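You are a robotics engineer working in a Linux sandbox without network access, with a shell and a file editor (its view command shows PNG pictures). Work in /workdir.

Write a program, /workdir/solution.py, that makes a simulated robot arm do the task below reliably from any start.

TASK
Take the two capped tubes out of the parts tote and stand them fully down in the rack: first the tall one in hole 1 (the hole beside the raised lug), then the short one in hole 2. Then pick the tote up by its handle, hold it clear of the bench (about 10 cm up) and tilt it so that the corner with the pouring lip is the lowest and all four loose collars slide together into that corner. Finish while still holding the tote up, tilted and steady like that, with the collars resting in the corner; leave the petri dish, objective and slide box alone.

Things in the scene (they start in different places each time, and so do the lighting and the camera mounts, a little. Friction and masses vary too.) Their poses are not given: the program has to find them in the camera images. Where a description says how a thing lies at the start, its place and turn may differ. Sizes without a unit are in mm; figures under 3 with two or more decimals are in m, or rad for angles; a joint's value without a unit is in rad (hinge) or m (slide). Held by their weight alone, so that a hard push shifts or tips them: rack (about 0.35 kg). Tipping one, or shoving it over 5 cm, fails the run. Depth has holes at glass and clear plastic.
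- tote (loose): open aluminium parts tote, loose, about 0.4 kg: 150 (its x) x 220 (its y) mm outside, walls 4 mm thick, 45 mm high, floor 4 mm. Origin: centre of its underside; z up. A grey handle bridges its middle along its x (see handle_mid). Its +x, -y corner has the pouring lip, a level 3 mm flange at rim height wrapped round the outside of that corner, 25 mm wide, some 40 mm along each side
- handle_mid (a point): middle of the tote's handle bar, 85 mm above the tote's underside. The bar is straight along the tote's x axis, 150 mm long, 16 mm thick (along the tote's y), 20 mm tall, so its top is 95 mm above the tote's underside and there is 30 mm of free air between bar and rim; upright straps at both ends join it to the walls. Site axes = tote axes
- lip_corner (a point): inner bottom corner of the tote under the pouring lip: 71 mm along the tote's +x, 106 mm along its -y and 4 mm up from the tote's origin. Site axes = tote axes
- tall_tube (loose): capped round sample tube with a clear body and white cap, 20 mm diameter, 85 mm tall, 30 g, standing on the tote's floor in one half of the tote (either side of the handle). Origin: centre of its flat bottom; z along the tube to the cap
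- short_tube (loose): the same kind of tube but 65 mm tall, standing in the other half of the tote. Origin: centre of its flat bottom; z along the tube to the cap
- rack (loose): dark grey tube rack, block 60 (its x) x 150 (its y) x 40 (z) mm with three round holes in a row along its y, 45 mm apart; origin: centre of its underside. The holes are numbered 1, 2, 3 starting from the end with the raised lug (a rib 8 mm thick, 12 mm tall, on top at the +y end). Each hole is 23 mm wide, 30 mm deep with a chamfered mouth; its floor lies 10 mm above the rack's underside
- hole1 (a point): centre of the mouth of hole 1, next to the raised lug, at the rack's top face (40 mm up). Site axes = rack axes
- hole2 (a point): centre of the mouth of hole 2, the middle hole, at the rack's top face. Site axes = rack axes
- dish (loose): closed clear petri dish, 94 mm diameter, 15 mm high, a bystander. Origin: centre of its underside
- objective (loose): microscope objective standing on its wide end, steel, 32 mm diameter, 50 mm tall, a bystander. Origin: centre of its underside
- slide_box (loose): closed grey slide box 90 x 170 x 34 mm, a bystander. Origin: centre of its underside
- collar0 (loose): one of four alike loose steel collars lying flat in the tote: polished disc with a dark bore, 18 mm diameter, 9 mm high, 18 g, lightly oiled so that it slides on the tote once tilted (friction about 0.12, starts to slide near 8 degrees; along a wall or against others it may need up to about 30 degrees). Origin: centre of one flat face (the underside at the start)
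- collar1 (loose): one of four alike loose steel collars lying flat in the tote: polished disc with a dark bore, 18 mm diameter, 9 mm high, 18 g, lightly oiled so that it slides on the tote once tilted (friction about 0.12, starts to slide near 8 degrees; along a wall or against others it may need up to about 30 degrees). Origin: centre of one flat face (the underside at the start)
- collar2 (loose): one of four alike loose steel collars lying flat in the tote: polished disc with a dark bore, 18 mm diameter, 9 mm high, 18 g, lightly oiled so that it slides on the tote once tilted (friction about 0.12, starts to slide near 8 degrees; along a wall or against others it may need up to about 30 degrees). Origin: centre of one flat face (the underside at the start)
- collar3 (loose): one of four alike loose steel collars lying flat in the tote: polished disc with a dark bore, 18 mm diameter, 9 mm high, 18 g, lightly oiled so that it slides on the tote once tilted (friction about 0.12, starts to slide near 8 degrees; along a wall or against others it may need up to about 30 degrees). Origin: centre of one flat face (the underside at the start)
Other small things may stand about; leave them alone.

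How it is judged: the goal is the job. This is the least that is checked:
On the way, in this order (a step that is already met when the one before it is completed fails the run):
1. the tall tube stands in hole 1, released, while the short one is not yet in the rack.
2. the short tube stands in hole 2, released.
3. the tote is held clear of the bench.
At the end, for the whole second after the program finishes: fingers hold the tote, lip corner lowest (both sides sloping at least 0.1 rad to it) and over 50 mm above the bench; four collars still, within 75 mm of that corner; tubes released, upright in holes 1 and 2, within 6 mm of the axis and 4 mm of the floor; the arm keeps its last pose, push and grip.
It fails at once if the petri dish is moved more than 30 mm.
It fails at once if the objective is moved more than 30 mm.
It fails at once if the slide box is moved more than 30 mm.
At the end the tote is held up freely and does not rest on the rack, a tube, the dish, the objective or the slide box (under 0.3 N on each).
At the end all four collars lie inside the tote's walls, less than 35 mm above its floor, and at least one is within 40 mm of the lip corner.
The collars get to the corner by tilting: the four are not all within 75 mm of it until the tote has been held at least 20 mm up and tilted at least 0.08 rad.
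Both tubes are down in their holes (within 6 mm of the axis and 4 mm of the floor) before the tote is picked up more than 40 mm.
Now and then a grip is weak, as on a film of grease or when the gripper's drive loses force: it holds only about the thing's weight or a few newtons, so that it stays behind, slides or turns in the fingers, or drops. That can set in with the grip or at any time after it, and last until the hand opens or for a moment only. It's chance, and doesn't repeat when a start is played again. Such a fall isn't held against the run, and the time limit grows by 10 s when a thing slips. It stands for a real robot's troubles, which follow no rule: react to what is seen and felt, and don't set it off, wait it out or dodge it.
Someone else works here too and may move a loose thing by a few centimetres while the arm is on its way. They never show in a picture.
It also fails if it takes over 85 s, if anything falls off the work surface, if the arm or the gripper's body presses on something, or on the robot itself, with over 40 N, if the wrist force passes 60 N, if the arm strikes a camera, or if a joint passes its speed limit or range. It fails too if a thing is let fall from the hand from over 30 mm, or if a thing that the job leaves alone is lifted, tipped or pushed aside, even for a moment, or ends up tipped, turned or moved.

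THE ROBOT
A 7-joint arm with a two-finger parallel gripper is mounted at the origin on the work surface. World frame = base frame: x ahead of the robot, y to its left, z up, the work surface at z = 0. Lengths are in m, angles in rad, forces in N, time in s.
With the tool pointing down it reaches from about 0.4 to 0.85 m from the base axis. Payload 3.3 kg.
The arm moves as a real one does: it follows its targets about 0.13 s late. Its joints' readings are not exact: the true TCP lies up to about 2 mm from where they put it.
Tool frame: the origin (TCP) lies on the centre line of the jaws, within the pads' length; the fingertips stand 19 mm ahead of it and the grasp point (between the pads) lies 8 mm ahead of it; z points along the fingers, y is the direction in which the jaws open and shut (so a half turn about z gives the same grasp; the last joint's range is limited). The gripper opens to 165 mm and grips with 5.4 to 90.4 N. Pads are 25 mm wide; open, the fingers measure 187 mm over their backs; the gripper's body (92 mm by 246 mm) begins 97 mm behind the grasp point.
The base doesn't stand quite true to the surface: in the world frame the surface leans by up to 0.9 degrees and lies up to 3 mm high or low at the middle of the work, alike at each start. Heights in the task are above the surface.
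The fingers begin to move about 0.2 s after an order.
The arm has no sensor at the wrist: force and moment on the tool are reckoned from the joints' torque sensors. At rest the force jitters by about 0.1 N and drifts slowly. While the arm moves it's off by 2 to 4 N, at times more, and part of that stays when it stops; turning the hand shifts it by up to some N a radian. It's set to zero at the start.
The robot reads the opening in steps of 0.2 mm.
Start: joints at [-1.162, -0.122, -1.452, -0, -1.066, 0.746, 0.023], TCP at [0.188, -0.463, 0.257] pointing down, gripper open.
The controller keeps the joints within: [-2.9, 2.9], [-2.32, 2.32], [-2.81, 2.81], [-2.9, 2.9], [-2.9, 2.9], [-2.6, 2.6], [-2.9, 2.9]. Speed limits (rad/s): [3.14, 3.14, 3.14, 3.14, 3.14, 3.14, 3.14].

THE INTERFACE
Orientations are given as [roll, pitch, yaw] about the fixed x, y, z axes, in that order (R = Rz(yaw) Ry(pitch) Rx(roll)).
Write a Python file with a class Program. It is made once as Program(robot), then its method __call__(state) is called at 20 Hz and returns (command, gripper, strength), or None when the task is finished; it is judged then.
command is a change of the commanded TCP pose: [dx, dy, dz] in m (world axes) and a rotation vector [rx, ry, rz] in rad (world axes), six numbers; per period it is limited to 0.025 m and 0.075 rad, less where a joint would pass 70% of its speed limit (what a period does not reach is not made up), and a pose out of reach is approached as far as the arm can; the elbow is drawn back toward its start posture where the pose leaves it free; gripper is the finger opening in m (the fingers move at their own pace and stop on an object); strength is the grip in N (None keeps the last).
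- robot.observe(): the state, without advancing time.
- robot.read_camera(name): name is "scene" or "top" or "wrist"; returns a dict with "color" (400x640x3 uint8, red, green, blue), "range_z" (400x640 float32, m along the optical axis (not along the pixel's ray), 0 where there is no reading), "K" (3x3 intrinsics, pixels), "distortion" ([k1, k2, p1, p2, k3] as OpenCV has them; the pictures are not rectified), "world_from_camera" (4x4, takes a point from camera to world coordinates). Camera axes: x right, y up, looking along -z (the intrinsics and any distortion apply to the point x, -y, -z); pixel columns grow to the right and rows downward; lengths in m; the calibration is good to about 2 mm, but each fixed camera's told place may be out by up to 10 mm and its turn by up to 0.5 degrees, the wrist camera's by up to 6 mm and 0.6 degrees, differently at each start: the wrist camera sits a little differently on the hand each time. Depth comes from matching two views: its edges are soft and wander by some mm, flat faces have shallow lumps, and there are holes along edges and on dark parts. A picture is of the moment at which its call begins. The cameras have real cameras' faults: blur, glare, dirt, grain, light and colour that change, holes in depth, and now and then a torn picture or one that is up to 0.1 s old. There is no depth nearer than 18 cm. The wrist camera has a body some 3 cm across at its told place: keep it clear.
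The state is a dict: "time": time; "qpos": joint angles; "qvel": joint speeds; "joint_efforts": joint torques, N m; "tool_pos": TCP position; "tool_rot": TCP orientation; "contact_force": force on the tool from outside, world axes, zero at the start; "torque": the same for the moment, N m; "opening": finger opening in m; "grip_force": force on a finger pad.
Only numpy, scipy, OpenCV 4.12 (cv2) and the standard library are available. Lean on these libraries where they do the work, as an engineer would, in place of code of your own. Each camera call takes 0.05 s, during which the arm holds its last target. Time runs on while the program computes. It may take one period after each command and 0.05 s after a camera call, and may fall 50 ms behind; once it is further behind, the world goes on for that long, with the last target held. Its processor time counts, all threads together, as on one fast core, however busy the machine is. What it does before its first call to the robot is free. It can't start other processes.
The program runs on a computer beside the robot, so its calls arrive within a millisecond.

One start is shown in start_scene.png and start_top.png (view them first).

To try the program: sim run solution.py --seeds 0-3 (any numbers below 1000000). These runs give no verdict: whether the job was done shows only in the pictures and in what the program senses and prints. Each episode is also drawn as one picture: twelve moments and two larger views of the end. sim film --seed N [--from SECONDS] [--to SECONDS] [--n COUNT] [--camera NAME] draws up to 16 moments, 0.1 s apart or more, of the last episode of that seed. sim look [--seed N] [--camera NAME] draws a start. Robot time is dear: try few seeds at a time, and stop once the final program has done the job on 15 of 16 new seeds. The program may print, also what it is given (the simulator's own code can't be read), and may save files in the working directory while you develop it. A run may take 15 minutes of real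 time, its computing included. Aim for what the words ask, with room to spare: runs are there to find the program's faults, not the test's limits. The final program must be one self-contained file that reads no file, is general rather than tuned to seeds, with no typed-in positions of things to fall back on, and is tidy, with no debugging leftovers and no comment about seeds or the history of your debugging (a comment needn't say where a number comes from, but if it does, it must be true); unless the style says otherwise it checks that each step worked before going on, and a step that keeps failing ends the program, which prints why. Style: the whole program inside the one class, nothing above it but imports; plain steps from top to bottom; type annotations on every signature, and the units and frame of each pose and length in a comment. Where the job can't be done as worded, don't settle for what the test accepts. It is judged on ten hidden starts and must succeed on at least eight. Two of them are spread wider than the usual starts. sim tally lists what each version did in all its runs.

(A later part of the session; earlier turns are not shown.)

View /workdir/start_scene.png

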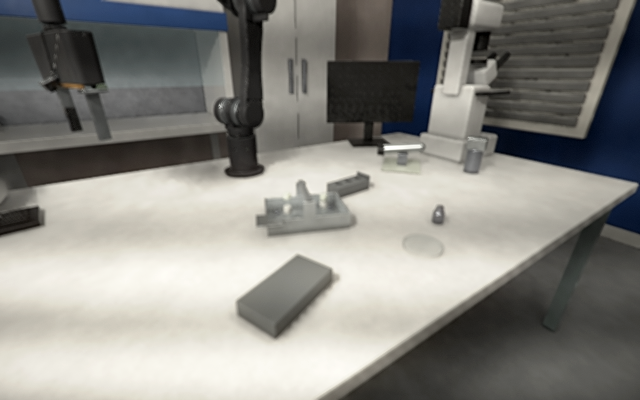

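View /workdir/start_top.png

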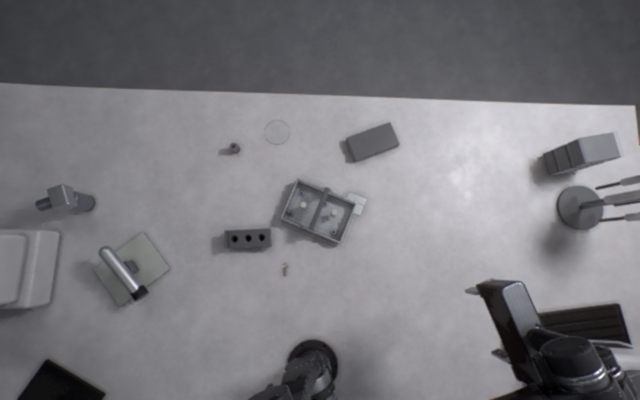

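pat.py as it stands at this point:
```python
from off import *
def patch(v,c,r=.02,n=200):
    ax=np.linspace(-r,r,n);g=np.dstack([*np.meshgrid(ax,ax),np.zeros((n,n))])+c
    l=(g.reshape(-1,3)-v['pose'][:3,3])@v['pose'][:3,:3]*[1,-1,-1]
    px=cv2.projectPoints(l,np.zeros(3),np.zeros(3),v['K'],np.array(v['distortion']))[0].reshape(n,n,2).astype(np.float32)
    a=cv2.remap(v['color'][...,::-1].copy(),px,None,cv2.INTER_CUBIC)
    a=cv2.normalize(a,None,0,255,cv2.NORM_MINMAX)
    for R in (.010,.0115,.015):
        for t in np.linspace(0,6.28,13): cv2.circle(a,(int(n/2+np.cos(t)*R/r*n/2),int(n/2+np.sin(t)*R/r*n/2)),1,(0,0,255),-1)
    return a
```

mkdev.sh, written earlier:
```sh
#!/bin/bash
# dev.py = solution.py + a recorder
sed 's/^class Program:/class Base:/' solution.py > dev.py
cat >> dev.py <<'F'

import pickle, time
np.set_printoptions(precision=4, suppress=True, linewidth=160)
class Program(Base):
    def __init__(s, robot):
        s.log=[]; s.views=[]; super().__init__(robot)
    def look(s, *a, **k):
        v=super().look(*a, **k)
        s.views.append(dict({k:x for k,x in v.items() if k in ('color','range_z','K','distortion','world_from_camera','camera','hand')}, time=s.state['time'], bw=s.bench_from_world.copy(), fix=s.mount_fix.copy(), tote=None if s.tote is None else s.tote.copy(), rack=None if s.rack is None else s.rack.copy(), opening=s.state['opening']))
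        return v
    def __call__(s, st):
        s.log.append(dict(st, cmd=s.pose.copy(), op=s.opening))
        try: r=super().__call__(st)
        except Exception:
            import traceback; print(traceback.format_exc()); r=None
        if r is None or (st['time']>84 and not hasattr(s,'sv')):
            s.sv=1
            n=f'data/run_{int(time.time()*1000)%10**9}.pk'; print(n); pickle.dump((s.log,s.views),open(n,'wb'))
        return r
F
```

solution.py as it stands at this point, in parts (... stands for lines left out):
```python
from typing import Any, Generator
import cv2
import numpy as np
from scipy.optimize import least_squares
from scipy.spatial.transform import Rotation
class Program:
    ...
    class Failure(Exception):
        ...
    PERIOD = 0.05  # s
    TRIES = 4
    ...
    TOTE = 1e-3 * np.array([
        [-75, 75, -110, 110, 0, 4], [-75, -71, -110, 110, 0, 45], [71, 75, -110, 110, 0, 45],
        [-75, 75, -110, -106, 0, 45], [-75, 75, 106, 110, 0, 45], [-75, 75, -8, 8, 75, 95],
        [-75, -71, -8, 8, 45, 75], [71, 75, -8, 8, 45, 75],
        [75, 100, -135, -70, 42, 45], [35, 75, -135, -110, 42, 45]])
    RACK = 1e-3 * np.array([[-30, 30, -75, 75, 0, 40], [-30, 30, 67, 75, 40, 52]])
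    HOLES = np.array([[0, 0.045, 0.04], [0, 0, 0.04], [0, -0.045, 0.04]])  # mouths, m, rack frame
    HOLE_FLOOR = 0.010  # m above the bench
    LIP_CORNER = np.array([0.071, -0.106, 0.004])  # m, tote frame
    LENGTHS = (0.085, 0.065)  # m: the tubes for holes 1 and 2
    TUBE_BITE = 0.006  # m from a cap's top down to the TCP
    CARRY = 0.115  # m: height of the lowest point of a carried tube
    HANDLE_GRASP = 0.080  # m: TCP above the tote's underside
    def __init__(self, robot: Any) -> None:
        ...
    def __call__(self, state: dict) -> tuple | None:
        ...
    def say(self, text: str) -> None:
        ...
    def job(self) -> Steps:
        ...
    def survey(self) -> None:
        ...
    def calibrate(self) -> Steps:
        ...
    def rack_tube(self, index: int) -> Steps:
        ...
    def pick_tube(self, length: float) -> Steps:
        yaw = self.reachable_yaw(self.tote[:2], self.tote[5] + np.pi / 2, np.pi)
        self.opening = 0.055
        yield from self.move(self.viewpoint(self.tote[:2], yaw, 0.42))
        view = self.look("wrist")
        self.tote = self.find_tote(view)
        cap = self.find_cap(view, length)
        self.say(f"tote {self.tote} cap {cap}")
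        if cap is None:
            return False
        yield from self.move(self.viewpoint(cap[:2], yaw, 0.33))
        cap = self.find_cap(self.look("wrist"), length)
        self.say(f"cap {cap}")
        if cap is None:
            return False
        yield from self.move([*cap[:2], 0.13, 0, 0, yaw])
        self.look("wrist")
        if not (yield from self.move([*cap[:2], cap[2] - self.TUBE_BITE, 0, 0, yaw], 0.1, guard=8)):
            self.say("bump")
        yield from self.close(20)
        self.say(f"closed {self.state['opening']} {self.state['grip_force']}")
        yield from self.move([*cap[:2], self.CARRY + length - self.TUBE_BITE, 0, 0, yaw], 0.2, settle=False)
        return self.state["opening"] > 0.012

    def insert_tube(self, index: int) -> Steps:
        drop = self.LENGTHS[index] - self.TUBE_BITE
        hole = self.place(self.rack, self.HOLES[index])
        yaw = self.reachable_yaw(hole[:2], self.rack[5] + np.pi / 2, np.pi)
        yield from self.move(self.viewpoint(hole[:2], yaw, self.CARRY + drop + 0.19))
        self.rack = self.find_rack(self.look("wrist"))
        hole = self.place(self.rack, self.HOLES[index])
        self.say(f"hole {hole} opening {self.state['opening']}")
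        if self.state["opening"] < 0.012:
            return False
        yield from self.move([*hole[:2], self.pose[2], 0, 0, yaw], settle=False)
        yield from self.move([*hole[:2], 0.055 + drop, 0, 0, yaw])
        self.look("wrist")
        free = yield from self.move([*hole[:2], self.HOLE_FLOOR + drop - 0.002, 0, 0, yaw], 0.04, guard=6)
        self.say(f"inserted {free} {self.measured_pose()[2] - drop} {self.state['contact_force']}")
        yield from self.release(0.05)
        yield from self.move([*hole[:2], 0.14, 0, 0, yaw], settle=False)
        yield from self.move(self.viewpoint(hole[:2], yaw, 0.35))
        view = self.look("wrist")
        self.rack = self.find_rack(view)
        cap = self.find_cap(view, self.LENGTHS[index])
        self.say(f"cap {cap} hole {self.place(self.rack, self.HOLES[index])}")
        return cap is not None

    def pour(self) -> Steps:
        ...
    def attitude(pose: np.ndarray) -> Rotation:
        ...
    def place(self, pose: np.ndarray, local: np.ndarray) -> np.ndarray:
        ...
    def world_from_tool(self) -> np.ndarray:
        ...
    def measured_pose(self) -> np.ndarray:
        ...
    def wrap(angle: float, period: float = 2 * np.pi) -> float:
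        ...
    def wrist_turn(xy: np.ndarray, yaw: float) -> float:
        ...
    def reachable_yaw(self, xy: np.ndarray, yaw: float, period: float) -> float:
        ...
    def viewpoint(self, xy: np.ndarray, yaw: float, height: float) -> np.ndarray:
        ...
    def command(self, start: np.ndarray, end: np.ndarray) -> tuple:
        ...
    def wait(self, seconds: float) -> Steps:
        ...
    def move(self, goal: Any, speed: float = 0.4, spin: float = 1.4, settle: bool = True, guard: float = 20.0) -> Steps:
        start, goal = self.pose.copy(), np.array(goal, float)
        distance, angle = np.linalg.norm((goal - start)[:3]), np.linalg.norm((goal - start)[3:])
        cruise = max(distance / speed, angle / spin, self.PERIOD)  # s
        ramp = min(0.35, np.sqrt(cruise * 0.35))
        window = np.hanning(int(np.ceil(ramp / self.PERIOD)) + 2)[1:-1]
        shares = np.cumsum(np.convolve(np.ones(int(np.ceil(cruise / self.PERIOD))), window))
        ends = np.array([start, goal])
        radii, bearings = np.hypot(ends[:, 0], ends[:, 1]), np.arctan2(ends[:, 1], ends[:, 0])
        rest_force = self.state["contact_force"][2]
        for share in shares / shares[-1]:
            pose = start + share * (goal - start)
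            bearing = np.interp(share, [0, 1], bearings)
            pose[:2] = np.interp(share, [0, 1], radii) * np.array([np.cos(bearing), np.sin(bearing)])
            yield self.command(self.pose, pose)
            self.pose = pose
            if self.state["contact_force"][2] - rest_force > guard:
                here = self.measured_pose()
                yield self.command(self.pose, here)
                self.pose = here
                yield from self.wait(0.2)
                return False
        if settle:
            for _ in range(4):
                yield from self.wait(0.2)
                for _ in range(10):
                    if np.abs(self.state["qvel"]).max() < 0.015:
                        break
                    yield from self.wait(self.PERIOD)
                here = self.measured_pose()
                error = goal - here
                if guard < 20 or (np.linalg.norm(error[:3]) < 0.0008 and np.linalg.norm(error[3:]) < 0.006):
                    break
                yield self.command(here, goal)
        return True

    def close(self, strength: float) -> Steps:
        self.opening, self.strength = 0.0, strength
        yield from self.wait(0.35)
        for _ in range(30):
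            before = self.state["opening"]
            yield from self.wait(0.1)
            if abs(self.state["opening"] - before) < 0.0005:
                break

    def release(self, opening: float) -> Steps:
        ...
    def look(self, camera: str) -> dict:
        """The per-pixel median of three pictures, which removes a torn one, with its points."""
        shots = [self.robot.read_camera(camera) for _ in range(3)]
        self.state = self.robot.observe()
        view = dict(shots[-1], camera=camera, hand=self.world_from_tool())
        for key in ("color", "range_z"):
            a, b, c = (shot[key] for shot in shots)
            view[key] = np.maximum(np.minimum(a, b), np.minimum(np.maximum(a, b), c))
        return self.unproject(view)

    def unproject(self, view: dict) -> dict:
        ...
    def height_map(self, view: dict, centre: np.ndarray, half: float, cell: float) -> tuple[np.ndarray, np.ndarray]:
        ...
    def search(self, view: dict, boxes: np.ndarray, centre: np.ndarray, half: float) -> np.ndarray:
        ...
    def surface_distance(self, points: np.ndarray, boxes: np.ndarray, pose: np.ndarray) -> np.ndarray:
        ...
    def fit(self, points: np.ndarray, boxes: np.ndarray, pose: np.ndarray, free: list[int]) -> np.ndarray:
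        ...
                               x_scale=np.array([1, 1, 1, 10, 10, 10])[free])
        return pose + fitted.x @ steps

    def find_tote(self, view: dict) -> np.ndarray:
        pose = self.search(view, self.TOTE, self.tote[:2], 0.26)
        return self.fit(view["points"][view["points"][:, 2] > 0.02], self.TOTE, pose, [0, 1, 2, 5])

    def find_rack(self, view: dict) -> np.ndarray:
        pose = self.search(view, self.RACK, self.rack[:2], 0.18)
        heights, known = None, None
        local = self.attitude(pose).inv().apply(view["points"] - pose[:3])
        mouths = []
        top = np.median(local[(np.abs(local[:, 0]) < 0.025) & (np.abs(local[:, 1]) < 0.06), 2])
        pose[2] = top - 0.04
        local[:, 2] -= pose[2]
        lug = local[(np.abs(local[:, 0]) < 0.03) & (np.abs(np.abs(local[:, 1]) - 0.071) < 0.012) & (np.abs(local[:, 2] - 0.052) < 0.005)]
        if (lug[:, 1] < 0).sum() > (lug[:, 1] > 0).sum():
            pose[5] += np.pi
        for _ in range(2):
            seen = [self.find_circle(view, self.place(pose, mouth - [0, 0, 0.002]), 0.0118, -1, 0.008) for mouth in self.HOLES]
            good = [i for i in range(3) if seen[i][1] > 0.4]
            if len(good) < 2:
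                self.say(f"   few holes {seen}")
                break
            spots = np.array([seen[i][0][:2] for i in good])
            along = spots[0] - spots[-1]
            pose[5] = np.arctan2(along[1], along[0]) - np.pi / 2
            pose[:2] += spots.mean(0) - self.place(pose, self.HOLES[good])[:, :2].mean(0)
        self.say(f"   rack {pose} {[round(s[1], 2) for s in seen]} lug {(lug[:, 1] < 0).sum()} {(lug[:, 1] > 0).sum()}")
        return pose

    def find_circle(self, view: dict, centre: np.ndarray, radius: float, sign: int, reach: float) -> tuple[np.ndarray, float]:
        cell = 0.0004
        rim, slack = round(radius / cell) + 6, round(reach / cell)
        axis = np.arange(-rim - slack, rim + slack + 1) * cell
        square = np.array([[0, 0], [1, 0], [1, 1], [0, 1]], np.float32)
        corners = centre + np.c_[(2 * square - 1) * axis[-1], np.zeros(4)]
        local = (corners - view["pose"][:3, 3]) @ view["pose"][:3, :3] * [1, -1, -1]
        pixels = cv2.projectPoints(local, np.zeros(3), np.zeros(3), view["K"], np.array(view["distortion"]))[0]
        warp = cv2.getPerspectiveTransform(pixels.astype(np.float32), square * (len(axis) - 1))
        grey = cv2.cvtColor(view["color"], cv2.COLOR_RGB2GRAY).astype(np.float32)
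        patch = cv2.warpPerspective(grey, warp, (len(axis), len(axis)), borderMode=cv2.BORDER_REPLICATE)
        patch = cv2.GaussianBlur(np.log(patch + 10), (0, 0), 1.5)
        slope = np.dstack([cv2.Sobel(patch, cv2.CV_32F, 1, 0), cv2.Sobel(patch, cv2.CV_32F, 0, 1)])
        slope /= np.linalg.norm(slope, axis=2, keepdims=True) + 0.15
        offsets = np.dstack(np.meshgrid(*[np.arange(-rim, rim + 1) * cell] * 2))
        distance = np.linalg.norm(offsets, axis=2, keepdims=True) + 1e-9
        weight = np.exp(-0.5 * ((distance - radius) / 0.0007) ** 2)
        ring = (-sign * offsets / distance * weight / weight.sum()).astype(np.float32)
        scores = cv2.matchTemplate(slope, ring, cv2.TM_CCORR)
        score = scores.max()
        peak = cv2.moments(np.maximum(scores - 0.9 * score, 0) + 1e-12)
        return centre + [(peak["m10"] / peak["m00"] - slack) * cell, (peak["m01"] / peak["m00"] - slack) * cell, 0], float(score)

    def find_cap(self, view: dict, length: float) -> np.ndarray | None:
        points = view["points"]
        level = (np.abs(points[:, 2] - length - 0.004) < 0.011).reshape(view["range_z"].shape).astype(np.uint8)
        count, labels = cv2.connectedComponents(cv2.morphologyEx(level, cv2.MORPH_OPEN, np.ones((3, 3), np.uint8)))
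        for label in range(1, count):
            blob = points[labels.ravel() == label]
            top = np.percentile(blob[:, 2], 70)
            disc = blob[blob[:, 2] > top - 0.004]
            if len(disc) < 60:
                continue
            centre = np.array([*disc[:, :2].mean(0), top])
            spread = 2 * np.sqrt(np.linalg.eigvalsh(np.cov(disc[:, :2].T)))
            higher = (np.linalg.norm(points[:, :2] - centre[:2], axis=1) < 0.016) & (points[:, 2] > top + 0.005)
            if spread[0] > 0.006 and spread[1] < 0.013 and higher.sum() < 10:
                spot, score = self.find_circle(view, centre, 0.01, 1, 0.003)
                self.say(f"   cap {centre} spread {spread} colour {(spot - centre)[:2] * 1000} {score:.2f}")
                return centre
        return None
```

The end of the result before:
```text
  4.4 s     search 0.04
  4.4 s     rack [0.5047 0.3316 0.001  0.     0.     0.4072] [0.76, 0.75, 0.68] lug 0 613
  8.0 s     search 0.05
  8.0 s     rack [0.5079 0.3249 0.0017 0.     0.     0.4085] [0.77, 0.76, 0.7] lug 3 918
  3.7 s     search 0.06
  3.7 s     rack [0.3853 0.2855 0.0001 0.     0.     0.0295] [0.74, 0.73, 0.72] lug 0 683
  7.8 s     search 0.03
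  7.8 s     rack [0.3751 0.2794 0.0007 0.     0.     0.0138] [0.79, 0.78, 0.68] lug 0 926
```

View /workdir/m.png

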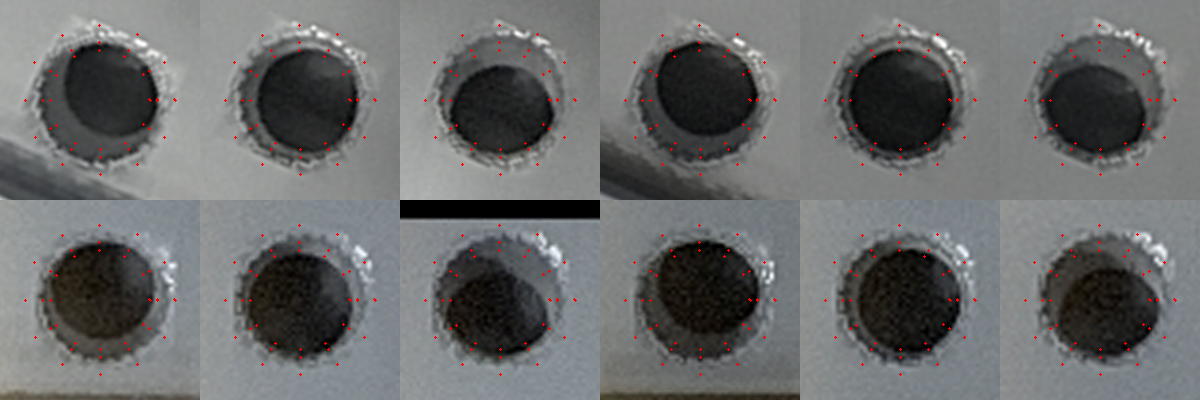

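```bash
cd /workdir; python3 - <<'E'
s=open('solution.py').read()
a=s.index("    def find_rack("); b=s.index("    def find_circle(")
s=s[:a]+'''    def find_rack(self, view: dict, index: int = 1) -> np.ndarray:
        pose = self.search(view, self.RACK, self.rack[:2], 0.18)
        points = view["points"][view["points"][:, 2] > 0.015]
        local = self.attitude(pose).inv().apply(points - pose[:3])
        top = np.median(local[(np.abs(local[:, 0]) < 0.025) & (np.abs(local[:, 1]) < 0.06), 2])
        lug = local[(np.abs(local[:, 0]) < 0.03) & (np.abs(np.abs(local[:, 1]) - 0.071) < 0.012) & (np.abs(local[:, 2] - top - 0.012) < 0.005)]
        if (lug[:, 1] < 0).sum() > (lug[:, 1] > 0).sum():
            pose[5] += np.pi
        pose[2] = top - 0.04
        pose = self.fit(points, self.RACK, pose, [0, 1, 5])
        floor = self.place(pose, self.HOLES[index] - [0, 0, 0.03])
        spot, score = self.find_circle(view, floor, 0.0115, -1, 0.004)
        self.say(f"   rack {pose} colour {(spot - floor)[:2] * 1000} {score:.2f} lug {(lug[:, 1] < 0).sum()} {(lug[:, 1] > 0).sum()}")
        if score > 0.5:
            pose[:2] += (spot - floor)[:2]
        return pose

'''+s[b:]
s=s.replace("& (points[:, 2] > top + 0.005)","& (np.abs(points[:, 2] - top - 0.0175) < 0.0125)")
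s=s.replace('''        self.rack = self.find_rack(self.look("wrist"))
        hole''','''        self.rack = self.find_rack(self.look("wrist"), index)
        hole''')
a=s.index("        if settle:\n"); b=s.index("    def close(")
s=s[:a]+'''        if settle:
            yield from self.come_to_rest()
        return True

    def come_to_rest(self) -> Steps:
        yield from self.wait(0.2)
        for _ in range(12):
            if np.abs(self.state["qvel"]).max() < 0.012:
                break
            yield from self.wait(self.PERIOD)

    def trim(self) -> Steps:
        """Take out what is left between the commanded and the measured pose."""
        for _ in range(3):
            yield from self.wait(0.15)
            here = self.measured_pose()
            error = self.pose - here
            self.say(f"   trim {error * 1000}")
            if np.linalg.norm(error[:3]) < 0.0008 and np.linalg.norm(error[3:]) < 0.008:
                break
            yield self.command(here, self.pose)
            yield from self.come_to_rest()

'''+s[b:]
s=s.replace('''        yield from self.move([*cap[:2], 0.13, 0, 0, yaw])
''','''        yield from self.move([*cap[:2], 0.13, 0, 0, yaw])
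        yield from self.trim()
''').replace('''        yield from self.move([*hole[:2], 0.055 + drop, 0, 0, yaw])
''','''        yield from self.move([*hole[:2], 0.055 + drop, 0, 0, yaw], 0.2)
        yield from self.trim()
''').replace("ramp = min(0.35, np.sqrt(cruise * 0.35))","ramp = min(0.5, np.sqrt(cruise * 0.7))")
s=s.replace('''hand=self.world_from_tool())
''','''hand=self.world_from_tool())
''')
open('solution.py','w').write(s)
E
./mkdev.sh; sim run dev.py --seeds 0-1
```

```text
seed 0: ran (50.08 s, 1.57 s of it while the program computed)
  peaks (forces smoothed over 0.04 s; joint_speed as a share of its limit): {'wrist_N': 8.71, 'joint_speed': 0.51}
  printed:
      0.1 s     search 0.18
      0.1 s     search 0.04
      0.1 s  tote [ 0.5    -0.16    0.      0.      0.      4.8171] rack [0.515  0.335  0.     0.     0.     0.4189]
      3.5 s     search 0.04
      3.5 s     rack [0.5053 0.3312 0.0013 0.     0.     0.3986] colour [0.8055 0.0277] 0.81 lug 0 526
      6.7 s     search 0.04
      6.7 s     rack [0.5081 0.3242 0.0018 0.     0.     0.3941] colour [-0.1987  0.4149] 0.81 lug 3 939
      6.7 s     search 0.04
      6.7 s     rack [ 0.5051  0.3309 -0.0069  0.      0.      0.4001] colour [ 0.1397 -0.3142] 0.80 lug 0 517
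      6.7 s     search 0.04
      6.7 s     rack [ 0.5091  0.3249 -0.0065  0.      0.      0.3885] colour [-0.1105  0.49  ] 0.81 lug 3 945
      6.7 s     search 0.04
      6.7 s     rack [0.5073 0.3277 0.     0.     0.     0.3987] colour [-0.1477  0.2731] 0.81 lug 3 946
      6.7 s  calib slopes [0.0132 0.006  0.0019 0.0079] offset [ 0.0031 -0.0006] 0.00655080147506754 rack [0.5071 0.3279 0.     0.     0.     0.3987]
      9.2 s     search 0.25
      9.2 s     cap [ 0.4329 -0.1727  0.0908] spread [0.0074 0.0097] colour [-1.3655  0.714 ] 0.41
      9.2 s  tote [ 0.4949 -0.1585  0.002   0.      0.      4.8541] cap [ 0.4329 -0.1727  0.0908]
     10.4 s     cap [ 0.4315 -0.1729  0.0917] spread [0.0078 0.0085] colour [-1.2805  1.3405] 0.13
     10.4 s  cap [ 0.4315 -0.1729  0.0917]
     11.4 s     trim [ 0.0852 -0.5636  0.0605 -0.7589  1.1904 -1.1902]
     13.2 s  closed 0.019503 19.988501965999603
     16.6 s     search 0.10
     16.6 s     rack [ 0.5064  0.328  -0.0007  0.      0.      0.4019] colour [0.6965 0.3808] 0.81 lug 0 498
     16.6 s  hole [0.4895 0.3698 0.0393] opening 0.019503
     18.3 s     trim [ 0.2477 -0.1745 -0.3175 -0.6214  0.9248  0.2833]
     20.2 s  inserted False 0.010383207271599804 [-2.3655  0.5226  9.2877]
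     22.2 s     search 0.16
     22.2 s     rack [ 0.5073  0.3284 -0.0004  0.      0.      0.422 ] colour [-0.3124 -0.117 ] 0.69 lug 0 640
     22.2 s     cap [0.4889 0.3693 0.0948] spread [0.0081 0.0086] colour [0.4129 0.4801] 0.63
     22.2 s  cap [0.4889 0.3693 0.0948] hole [0.4885 0.3693 0.0396]
     24.7 s     search 0.18
     24.7 s     cap [ 0.5371 -0.1337  0.071 ] spread [0.0079 0.0087] colour [0.4298 1.3461] 0.46
     24.7 s  tote [ 0.4947 -0.1583  0.002   0.      0.      4.8513] cap [ 0.5371 -0.1337  0.071 ]
     26.0 s     cap [ 0.5382 -0.134   0.0712] spread [0.008  0.0086] colour [-0.5214  1.4362] 0.26
     26.0 s  cap [ 0.5382 -0.134   0.0712]
     27.0 s     trim [ 0.4612  0.2566 -0.0874 -0.2094  0.4908  0.5607]
     29.0 s  closed 0.019503 19.9726340174675
     32.3 s     search 0.08
     32.3 s     rack [ 0.5067  0.3281 -0.0005  0.      0.      0.3846] colour [ 0.0654 -0.1793] 0.81 lug 0 470
     32.3 s  hole [0.5068 0.3279 0.0395] opening 0.019503
     34.0 s     trim [ 0.1657 -0.0425 -0.2428 -0.5427  0.834   0.53  ]
     36.0 s  inserted False 0.010419765326043308 [-3.2703 -0.1207  9.4655]
     38.1 s     search 0.10
     38.1 s     rack [ 0.507   0.3281 -0.0002  0.      0.      0.4041] colour [ 1.2355 -2.4807] 0.12 lug 0 456
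     38.1 s     cap [0.5061 0.328  0.0748] spread [0.0084 0.0087] colour [0.6014 0.289 ] 0.72
     38.1 s  cap [0.5061 0.328  0.0748] hole [0.507  0.3281 0.0398]
     40.2 s     search 0.12
     43.2 s  closed 0.015168999999999998 79.99061822891235
     48.7 s  end [ 0.4941 -0.1578  0.2292  0.4477 -0.3367  1.71  ] [ 0.4946 -0.1577  0.2296  0.4474 -0.3368  1.7108] [-0.8116 -0.1516 -1.6519  0.5718 -1.0587  0.6558  0.6808]
    data/run_214698964.pk
seed 1: ran (49.63 s, 1.48 s of it while the program computed)
  peaks (forces smoothed over 0.04 s; joint_speed as a share of its limit): {'wrist_N': 9.97, 'joint_speed': 0.48}
  printed:
      0.1 s     search 0.19
      0.1 s     search 0.07
      0.1 s  tote [ 0.405 -0.265  0.     0.     0.     5.236] rack [0.375 0.3   0.    0.    0.    0.   ]
      3.3 s     search 0.05
      3.3 s     rack [0.3869 0.2844 0.0001 0.     0.     0.0164] colour [-0.3977  0.7527] 0.82 lug 0 676
      6.5 s     search 0.03
      6.5 s     rack [0.3759 0.2788 0.001  0.     0.     0.0248] colour [0.7202 0.2866] 0.80 lug 0 889
      6.5 s     search 0.04
      6.5 s     rack [ 0.3875  0.2842 -0.0064  0.      0.      0.0226] colour [-1.1348  0.6224] 0.82 lug 0 651
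      6.5 s     search 0.03
      6.5 s     rack [ 0.3761  0.2794 -0.0053  0.      0.      0.0039] colour [0.8823 0.1327] 0.80 lug 0 874
      6.5 s     search 0.03
      6.5 s     rack [0.3813 0.2821 0.0002 0.     0.     0.0199] colour [0.3973 0.0812] 0.81 lug 0 874
      6.5 s  calib slopes [0.0129 0.0061 0.0022 0.0016] offset [0.0027 0.0047] 0.005560622439278046 rack [0.3817 0.2822 0.0002 0.     0.     0.0199]
      8.9 s     search 0.26
      8.9 s     cap [ 0.3575 -0.3027  0.0914] spread [0.0072 0.009 ] colour [-0.621 -0.238] 0.61
      8.9 s  tote [ 0.4125 -0.2739  0.0025  0.      0.      5.2192] cap [ 0.3575 -0.3027  0.0914]
     10.2 s     cap [ 0.3553 -0.3037  0.0913] spread [0.008  0.0084] colour [-0.2352  0.4036] 0.41
     10.2 s  cap [ 0.3553 -0.3037  0.0913]
     11.1 s     trim [ 0.7363  0.1976 -0.1325 -1.3979 -1.5699  0.3295]
     12.9 s  closed 0.019503 19.998887479305267
     16.1 s     search 0.05
     16.1 s     rack [ 0.3809  0.282  -0.0001  0.      0.      0.0047] colour [0.2973 0.2376] 0.78 lug 3 541
     16.1 s  hole [0.381  0.3272 0.0399] opening 0.019503
     17.8 s     trim [ 0.4595  0.6788 -0.307   1.1024 -1.4206  1.5255]
     18.2 s     trim [ 0.4545 -0.1345  0.0071 -0.1357 -0.5977 -0.4528]
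     20.2 s  inserted False 0.009872644594838956 [-5.4942  7.3553 10.4338]
     22.0 s     search 0.08
     22.0 s     rack [ 0.3818  0.2823 -0.0001  0.      0.      0.0288] colour [-0.3017 -0.7489] 0.67 lug 6 713
     22.0 s     cap [0.3805 0.3284 0.0949] spread [0.008  0.0087] colour [-0.4367  0.1008] 0.64
     22.0 s  cap [0.3805 0.3284 0.0949] hole [0.3802 0.3265 0.0399]
     24.3 s     search 0.19
     24.3 s     cap [ 0.4677 -0.2498  0.0714] spread [0.0077 0.0092] colour [1.1214 1.2363] 0.53
     24.3 s  tote [ 0.4122 -0.2736  0.0025  0.      0.      5.2148] cap [ 0.4677 -0.2498  0.0714]
     25.5 s     cap [ 0.4697 -0.2499  0.071 ] spread [0.0081 0.0088] colour [-0.8996  1.2858] 0.29
     25.5 s  cap [ 0.4697 -0.2499  0.071 ]
     26.5 s     trim [ 0.4806 -0.31    0.1177 -0.6439 -0.0819 -0.6922]
     28.5 s  closed 0.019503 19.99805085361004
     31.5 s     search 0.08
     31.5 s     rack [0.3808 0.2821 0.     0.     0.     0.0089] colour [0.9372 0.0337] 0.81 lug 0 850
     31.5 s  hole [0.3817 0.2821 0.04  ] opening 0.019503
     33.3 s     trim [ 0.1352  0.0505 -0.0372  0.2084 -0.2646 -0.0989]
     35.3 s  inserted False 0.009907830416786077 [-5.6511  8.8165  9.8456]
     37.1 s     search 0.09
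     37.1 s     rack [0.3811 0.2822 0.0001 0.     0.     0.0001] colour [ 3.7105 -2.5689] 0.15 lug 0 893
     37.1 s     cap [0.3812 0.2827 0.0751] spread [0.0082 0.0088] colour [-0.154   0.0849] 0.67
     37.1 s  cap [0.3812 0.2827 0.0751] hole [0.3811 0.2822 0.0401]
     40.0 s     search 0.14
     42.9 s  closed 0.015168999999999998 79.995778799057
     48.3 s  end [ 0.4123 -0.2731  0.2288  0.5378 -0.1582  2.0711] [ 0.4127 -0.2733  0.2289  0.5374 -0.1575  2.0711] [-0.9948  0.1087 -1.3852  0.4727 -1.0922  0.8989  0.1928]
    data/run_214701426.pk
seed 0 drawn, picture: /workdir/pics/film_5_0.png
seed 1 drawn, picture: /workdir/pics/film_5_1.png
2 run
```

View /workdir/pics/film_5_0.png

```bash
cd /workdir; python3 - <<'E'
from pat import *
p=prog();ims=[]
for f in ('214698964','214701426'):
    log,views=pickle.load(open(f'data/run_{f}.pk','rb'))
    print([round(v['time'],1) for v in views])
    ims.append(np.vstack([cv2.resize(show(load(p,views[i])),None,fx=.7,fy=.7) for i in (4,5,7,-4,-2,-1)]))
    for s in log:
        if 18.5<s['time']<20.6 or 12.5<s['time']<13.8 or (s['time']>43 and round(s['time']*20)%6==0): 
            if f[-1]=='4': print(round(s['time'],2),s['tool_pos'],s['contact_force'],s['opening'],round(s['grip_force'],1))
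cv2.imwrite('m.png',np.hstack(ims))
E
```

View /workdir/m.png

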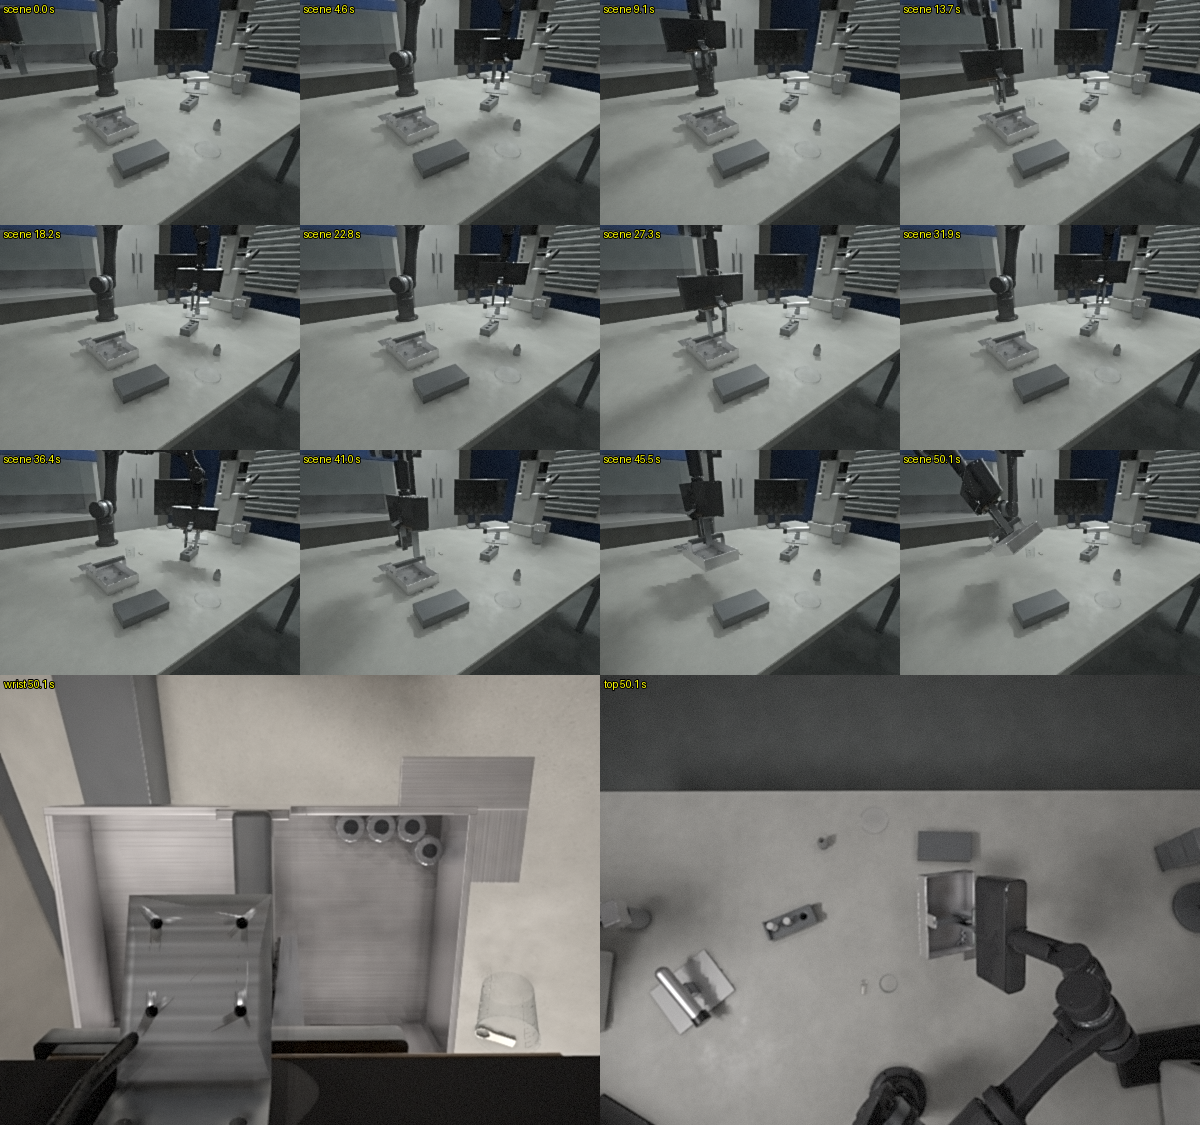

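```text
[0.1, 3.5, 6.7, 9.2, 10.4, 11.5, 16.6, 18.4, 22.2, 24.7, 26.0, 27.2, 32.3, 34.2, 38.1, 40.2, 41.4, 43.4, 45.0, 48.7]
12.51 [ 0.43   -0.1739  0.084 ] [-7.5934 -3.3306  0.0142] 0.054963 0.0
12.56 [ 0.4301 -0.174   0.0839] [-7.9345 -3.2635 -0.001 ] 0.054963 0.0
12.61 [ 0.4301 -0.174   0.0839] [-7.6825 -3.2133  0.0754] 0.054963 0.0
12.66 [ 0.4301 -0.174   0.0839] [-7.6447 -3.1442  0.1274] 0.054963 0.0
12.71 [ 0.4301 -0.174   0.0839] [-7.7006 -3.1129  0.0567] 0.054963 0.0
12.76 [ 0.4301 -0.174   0.0838] [-7.7232 -2.9923  0.177 ] 0.054963 0.0
12.81 [ 0.4301 -0.174   0.0838] [-7.4496 -2.7425  0.0395] 0.054963 0.0
12.86 [ 0.4301 -0.174   0.0838] [-7.5548 -3.0676  0.1362] 0.049249999999999995 0.0
12.91 [ 0.43   -0.174   0.0838] [-7.6138 -3.1603  0.1975] 0.038612 0.0
12.96 [ 0.43   -0.174   0.0838] [-7.4979 -3.2755  0.2598] 0.026201 0.0
13.01 [ 0.43   -0.174   0.0837] [-7.3026 -3.1022  0.2561] 0.019503 20.0
13.06 [ 0.43   -0.174   0.0837] [-7.3839 -3.3128  0.2619] 0.019503 20.0
13.11 [ 0.43   -0.174   0.0837] [-7.4198 -3.1942  0.2885] 0.019503 20.0
13.16 [ 0.4301 -0.174   0.0838] [-7.43   -3.2351  0.2256] 0.019503 20.0
13.21 [ 0.4301 -0.1739  0.0837] [-7.5925 -3.4037  0.2026] 0.019503 20.0
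13.26 [ 0.4301 -0.1739  0.0838] [-7.7724 -3.5928 -0.016 ] 0.019503 20.0
13.31 [ 0.4301 -0.1739  0.0838] [-7.9194 -3.7804  0.0231] 0.019503 20.0
13.36 [ 0.4301 -0.1738  0.0838] [-7.5495 -3.9529  0.1973] 0.019503 20.0
13.41 [ 0.4293 -0.1735  0.084 ] [-9.1585 -2.7983 -1.6514] 0.019503 20.0
13.46 [ 0.4283 -0.1731  0.0861] [-9.4096 -3.3098 -2.8875] 0.019503 20.0
13.51 [ 0.4276 -0.1728  0.0905] [-8.6854 -3.1648 -2.5437] 0.019503 20.0
13.56 [ 0.4273 -0.1727  0.0968] [-8.7898 -4.4375 -3.2931] 0.019503 20.0
13.61 [ 0.4275 -0.1728  0.1049] [-8.993  -3.3627 -2.7066] 0.019503 20.0
13.66 [ 0.4283 -0.1731  0.1141] [-8.7708 -2.9607 -1.8897] 0.019503 20.0
13.71 [ 0.4293 -0.1735  0.1239] [-7.9478 -3.7689 -2.6065] 0.019503 20.0
13.76 [ 0.4302 -0.1738  0.134 ] [-8.9157 -3.247  -2.7432] 0.019503 20.0
18.54 [0.4876 0.369  0.1362] [ 0.1107 -0.1467  0.7609] 0.019503 20.0
18.59 [0.4876 0.369  0.1362] [ 0.11   -0.167   0.7327] 0.019503 20.0
18.64 [0.4875 0.369  0.136 ] [-0.3794  0.1135  0.41  ] 0.019503 20.0
18.69 [0.4875 0.3689 0.1356] [-0.6868  0.3303  0.3628] 0.019503 20.0
18.74 [0.4874 0.3688 0.135 ] [-1.3609  0.2204 -0.2182] 0.019503 20.0
18.79 [0.4873 0.3688 0.1341] [-0.6174  0.8143 -0.0786] 0.019503 20.0
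18.84 [0.4873 0.3688 0.1329] [-0.6374  0.0989 -0.1132] 0.019503 20.0
18.89 [0.4873 0.3687 0.1314] [ 0.7954 -0.9367  0.353 ] 0.019503 20.0
18.94 [0.4874 0.3688 0.1297] [ 0.138  -0.1961 -0.4735] 0.019503 20.0
18.99 [0.4874 0.3688 0.1278] [-0.706  -0.0157 -0.7288] 0.019503 20.0
19.04 [0.4874 0.3688 0.1258] [ 0.3867 -0.546  -0.0676] 0.019503 20.0
19.09 [0.4874 0.3688 0.1239] [0.2028 0.1838 0.0569] 0.019503 20.0
19.14 [0.4874 0.3688 0.1219] [-0.7619  0.6626 -0.2977] 0.019503 20.0
19.19 [0.4875 0.3688 0.12  ] [-2.0257  1.2171 -0.5356] 0.019503 20.0
19.24 [0.4875 0.3689 0.1181] [-1.1733  1.0508  0.2097] 0.019503 20.0
19.29 [0.4875 0.3689 0.1161] [-1.1794  0.7172 -0.9474] 0.019503 20.0
19.34 [0.4876 0.3689 0.1141] [-1.7103 -0.1352 -0.84  ] 0.019503 20.0
19.39 [0.4876 0.3689 0.1122] [-0.8367  0.0616 -0.3528] 0.019503 20.0
19.44 [0.4877 0.3689 0.1102] [-0.2436  0.1168 -0.4526] 0.019503 20.0
19.49 [0.4877 0.369  0.1083] [-0.2472  0.6886  0.0854] 0.019503 20.0
19.54 [0.4877 0.369  0.1064] [0.6763 1.2223 0.4748] 0.019503 20.0
19.59 [0.4878 0.369  0.1044] [-0.1643  1.646   0.1476] 0.019503 20.0
19.64 [0.4878 0.369  0.1025] [-0.8494  1.1768  0.777 ] 0.019503 20.0
19.69 [0.4878 0.369  0.1005] [-0.6381 -0.2435  1.0911] 0.019503 20.0
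19.74 [0.4878 0.369  0.0985] [-0.7642  0.7564  0.1316] 0.019503 20.0
19.79 [0.4879 0.3691 0.0967] [-1.1179  0.1     0.0039] 0.019503 20.0
19.84 [0.4878 0.369  0.0948] [-0.9874  0.8089 -0.5148] 0.019503 20.0
19.89 [0.4879 0.369  0.0931] [-0.6988  0.7373 -0.1432] 0.019503 20.0
19.94 [0.4879 0.369  0.0917] [-0.8868  0.733   0.2256] 0.019503 20.0
19.99 [0.4881 0.369  0.0916] [-1.6295  0.0792  8.6966] 0.019503 20.0
20.04 [0.4881 0.369  0.0915] [-2.2785  0.3193  9.4685] 0.019503 20.0
20.09 [0.4882 0.369  0.0916] [-2.2024  0.5638  9.3361] 0.019503 20.0
20.14 [0.4881 0.369  0.0916] [-2.3804  0.5561  9.3445] 0.019503 20.0
20.19 [0.4882 0.369  0.0916] [-2.2703  0.5421  9.3545] 0.019503 20.0
20.24 [0.4881 0.369  0.0915] [-2.3655  0.5226  9.2877] 0.019503 20.0
20.29 [0.4881 0.369  0.0915] [-2.3345  0.442   9.1947] 0.019503 20.0
20.34 [0.4882 0.369  0.0916] [-2.2702  0.3575  9.2649] 0.019503 20.0
20.39 [0.4882 0.369  0.0915] [-2.2866  0.3618  9.3087] 0.019503 20.0
20.44 [0.4881 0.369  0.0915] [-2.1973  0.425   9.2038] 0.019503 20.0
20.49 [0.4886 0.3693 0.091 ] [-0.3357  0.7194 -1.2941] 0.025216 0.0
20.54 [0.4889 0.3695 0.091 ] [-0.2213  0.6101  0.3928] 0.035854 0.0
20.59 [0.4891 0.3696 0.091 ] [ 0.1468  0.5914 -0.0329] 0.044916 0.0
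43.19 [ 0.4933 -0.1585  0.0789] [1.8633 0.1039 0.7757] 0.015168999999999998 80.0
43.49 [ 0.4933 -0.1585  0.0789] [1.6678 0.2868 0.495 ] 0.015168999999999998 80.0
43.79 [ 0.4887 -0.1571  0.0839] [ 1.9924 -0.8395 -8.6067] 0.015168999999999998 80.0
44.09 [ 0.4935 -0.1588  0.1207] [ 1.8951  0.1357 -7.8021] 0.015168999999999998 80.0
44.39 [ 0.4916 -0.1587  0.1562] [ 1.2075 -0.5588 -6.1546] 0.015168999999999998 80.0
44.69 [ 0.4923 -0.1591  0.1778] [ 0.3825  0.8312 -6.4933] 0.015168999999999998 80.0
45.29 [ 0.4915 -0.1595  0.1794] [ 1.0306  0.3496 -7.4693] 0.015168999999999998 80.0
45.59 [ 0.4927 -0.1597  0.1868] [ 0.9844 -0.2732 -5.8312] 0.015168999999999998 80.0
45.89 [ 0.4912 -0.1617  0.1953] [ 0.9275  0.1617 -5.5434] 0.015168999999999998 80.0
46.19 [ 0.4912 -0.1619  0.2041] [-0.0498 -0.7229 -5.5244] 0.015168999999999998 80.0
46.49 [ 0.491  -0.1624  0.2128] [ 0.5646 -0.0457 -4.2797] 0.015168999999999998 80.0
46.79 [ 0.4911 -0.163   0.2222] [ 1.7739 -0.1907 -2.3344] 0.015168999999999998 80.0
47.09 [ 0.4908 -0.1633  0.2285] [ 1.0165 -0.079  -2.4931] 0.015168999999999998 80.0
47.39 [ 0.4915 -0.1594  0.2286] [ 0.3641 -1.4509 -1.7375] 0.015168999999999998 80.0
47.69 [ 0.4916 -0.1583  0.2286] [ 0.4733 -1.8581 -1.9561] 0.015168999999999998 80.0
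47.99 [ 0.4911 -0.159   0.2284] [ 1.6934 -1.0422 -2.3507] 0.015168999999999998 80.0
48.29 [ 0.4911 -0.1591  0.2283] [ 1.001  -1.4064 -1.9522] 0.015168999999999998 80.0
[0.1, 3.3, 6.5, 8.9, 10.2, 11.3, 16.1, 18.4, 22.0, 24.3, 25.5, 26.6, 31.5, 33.5, 37.1, 40.0, 41.1, 43.1, 44.7, 48.3]
```

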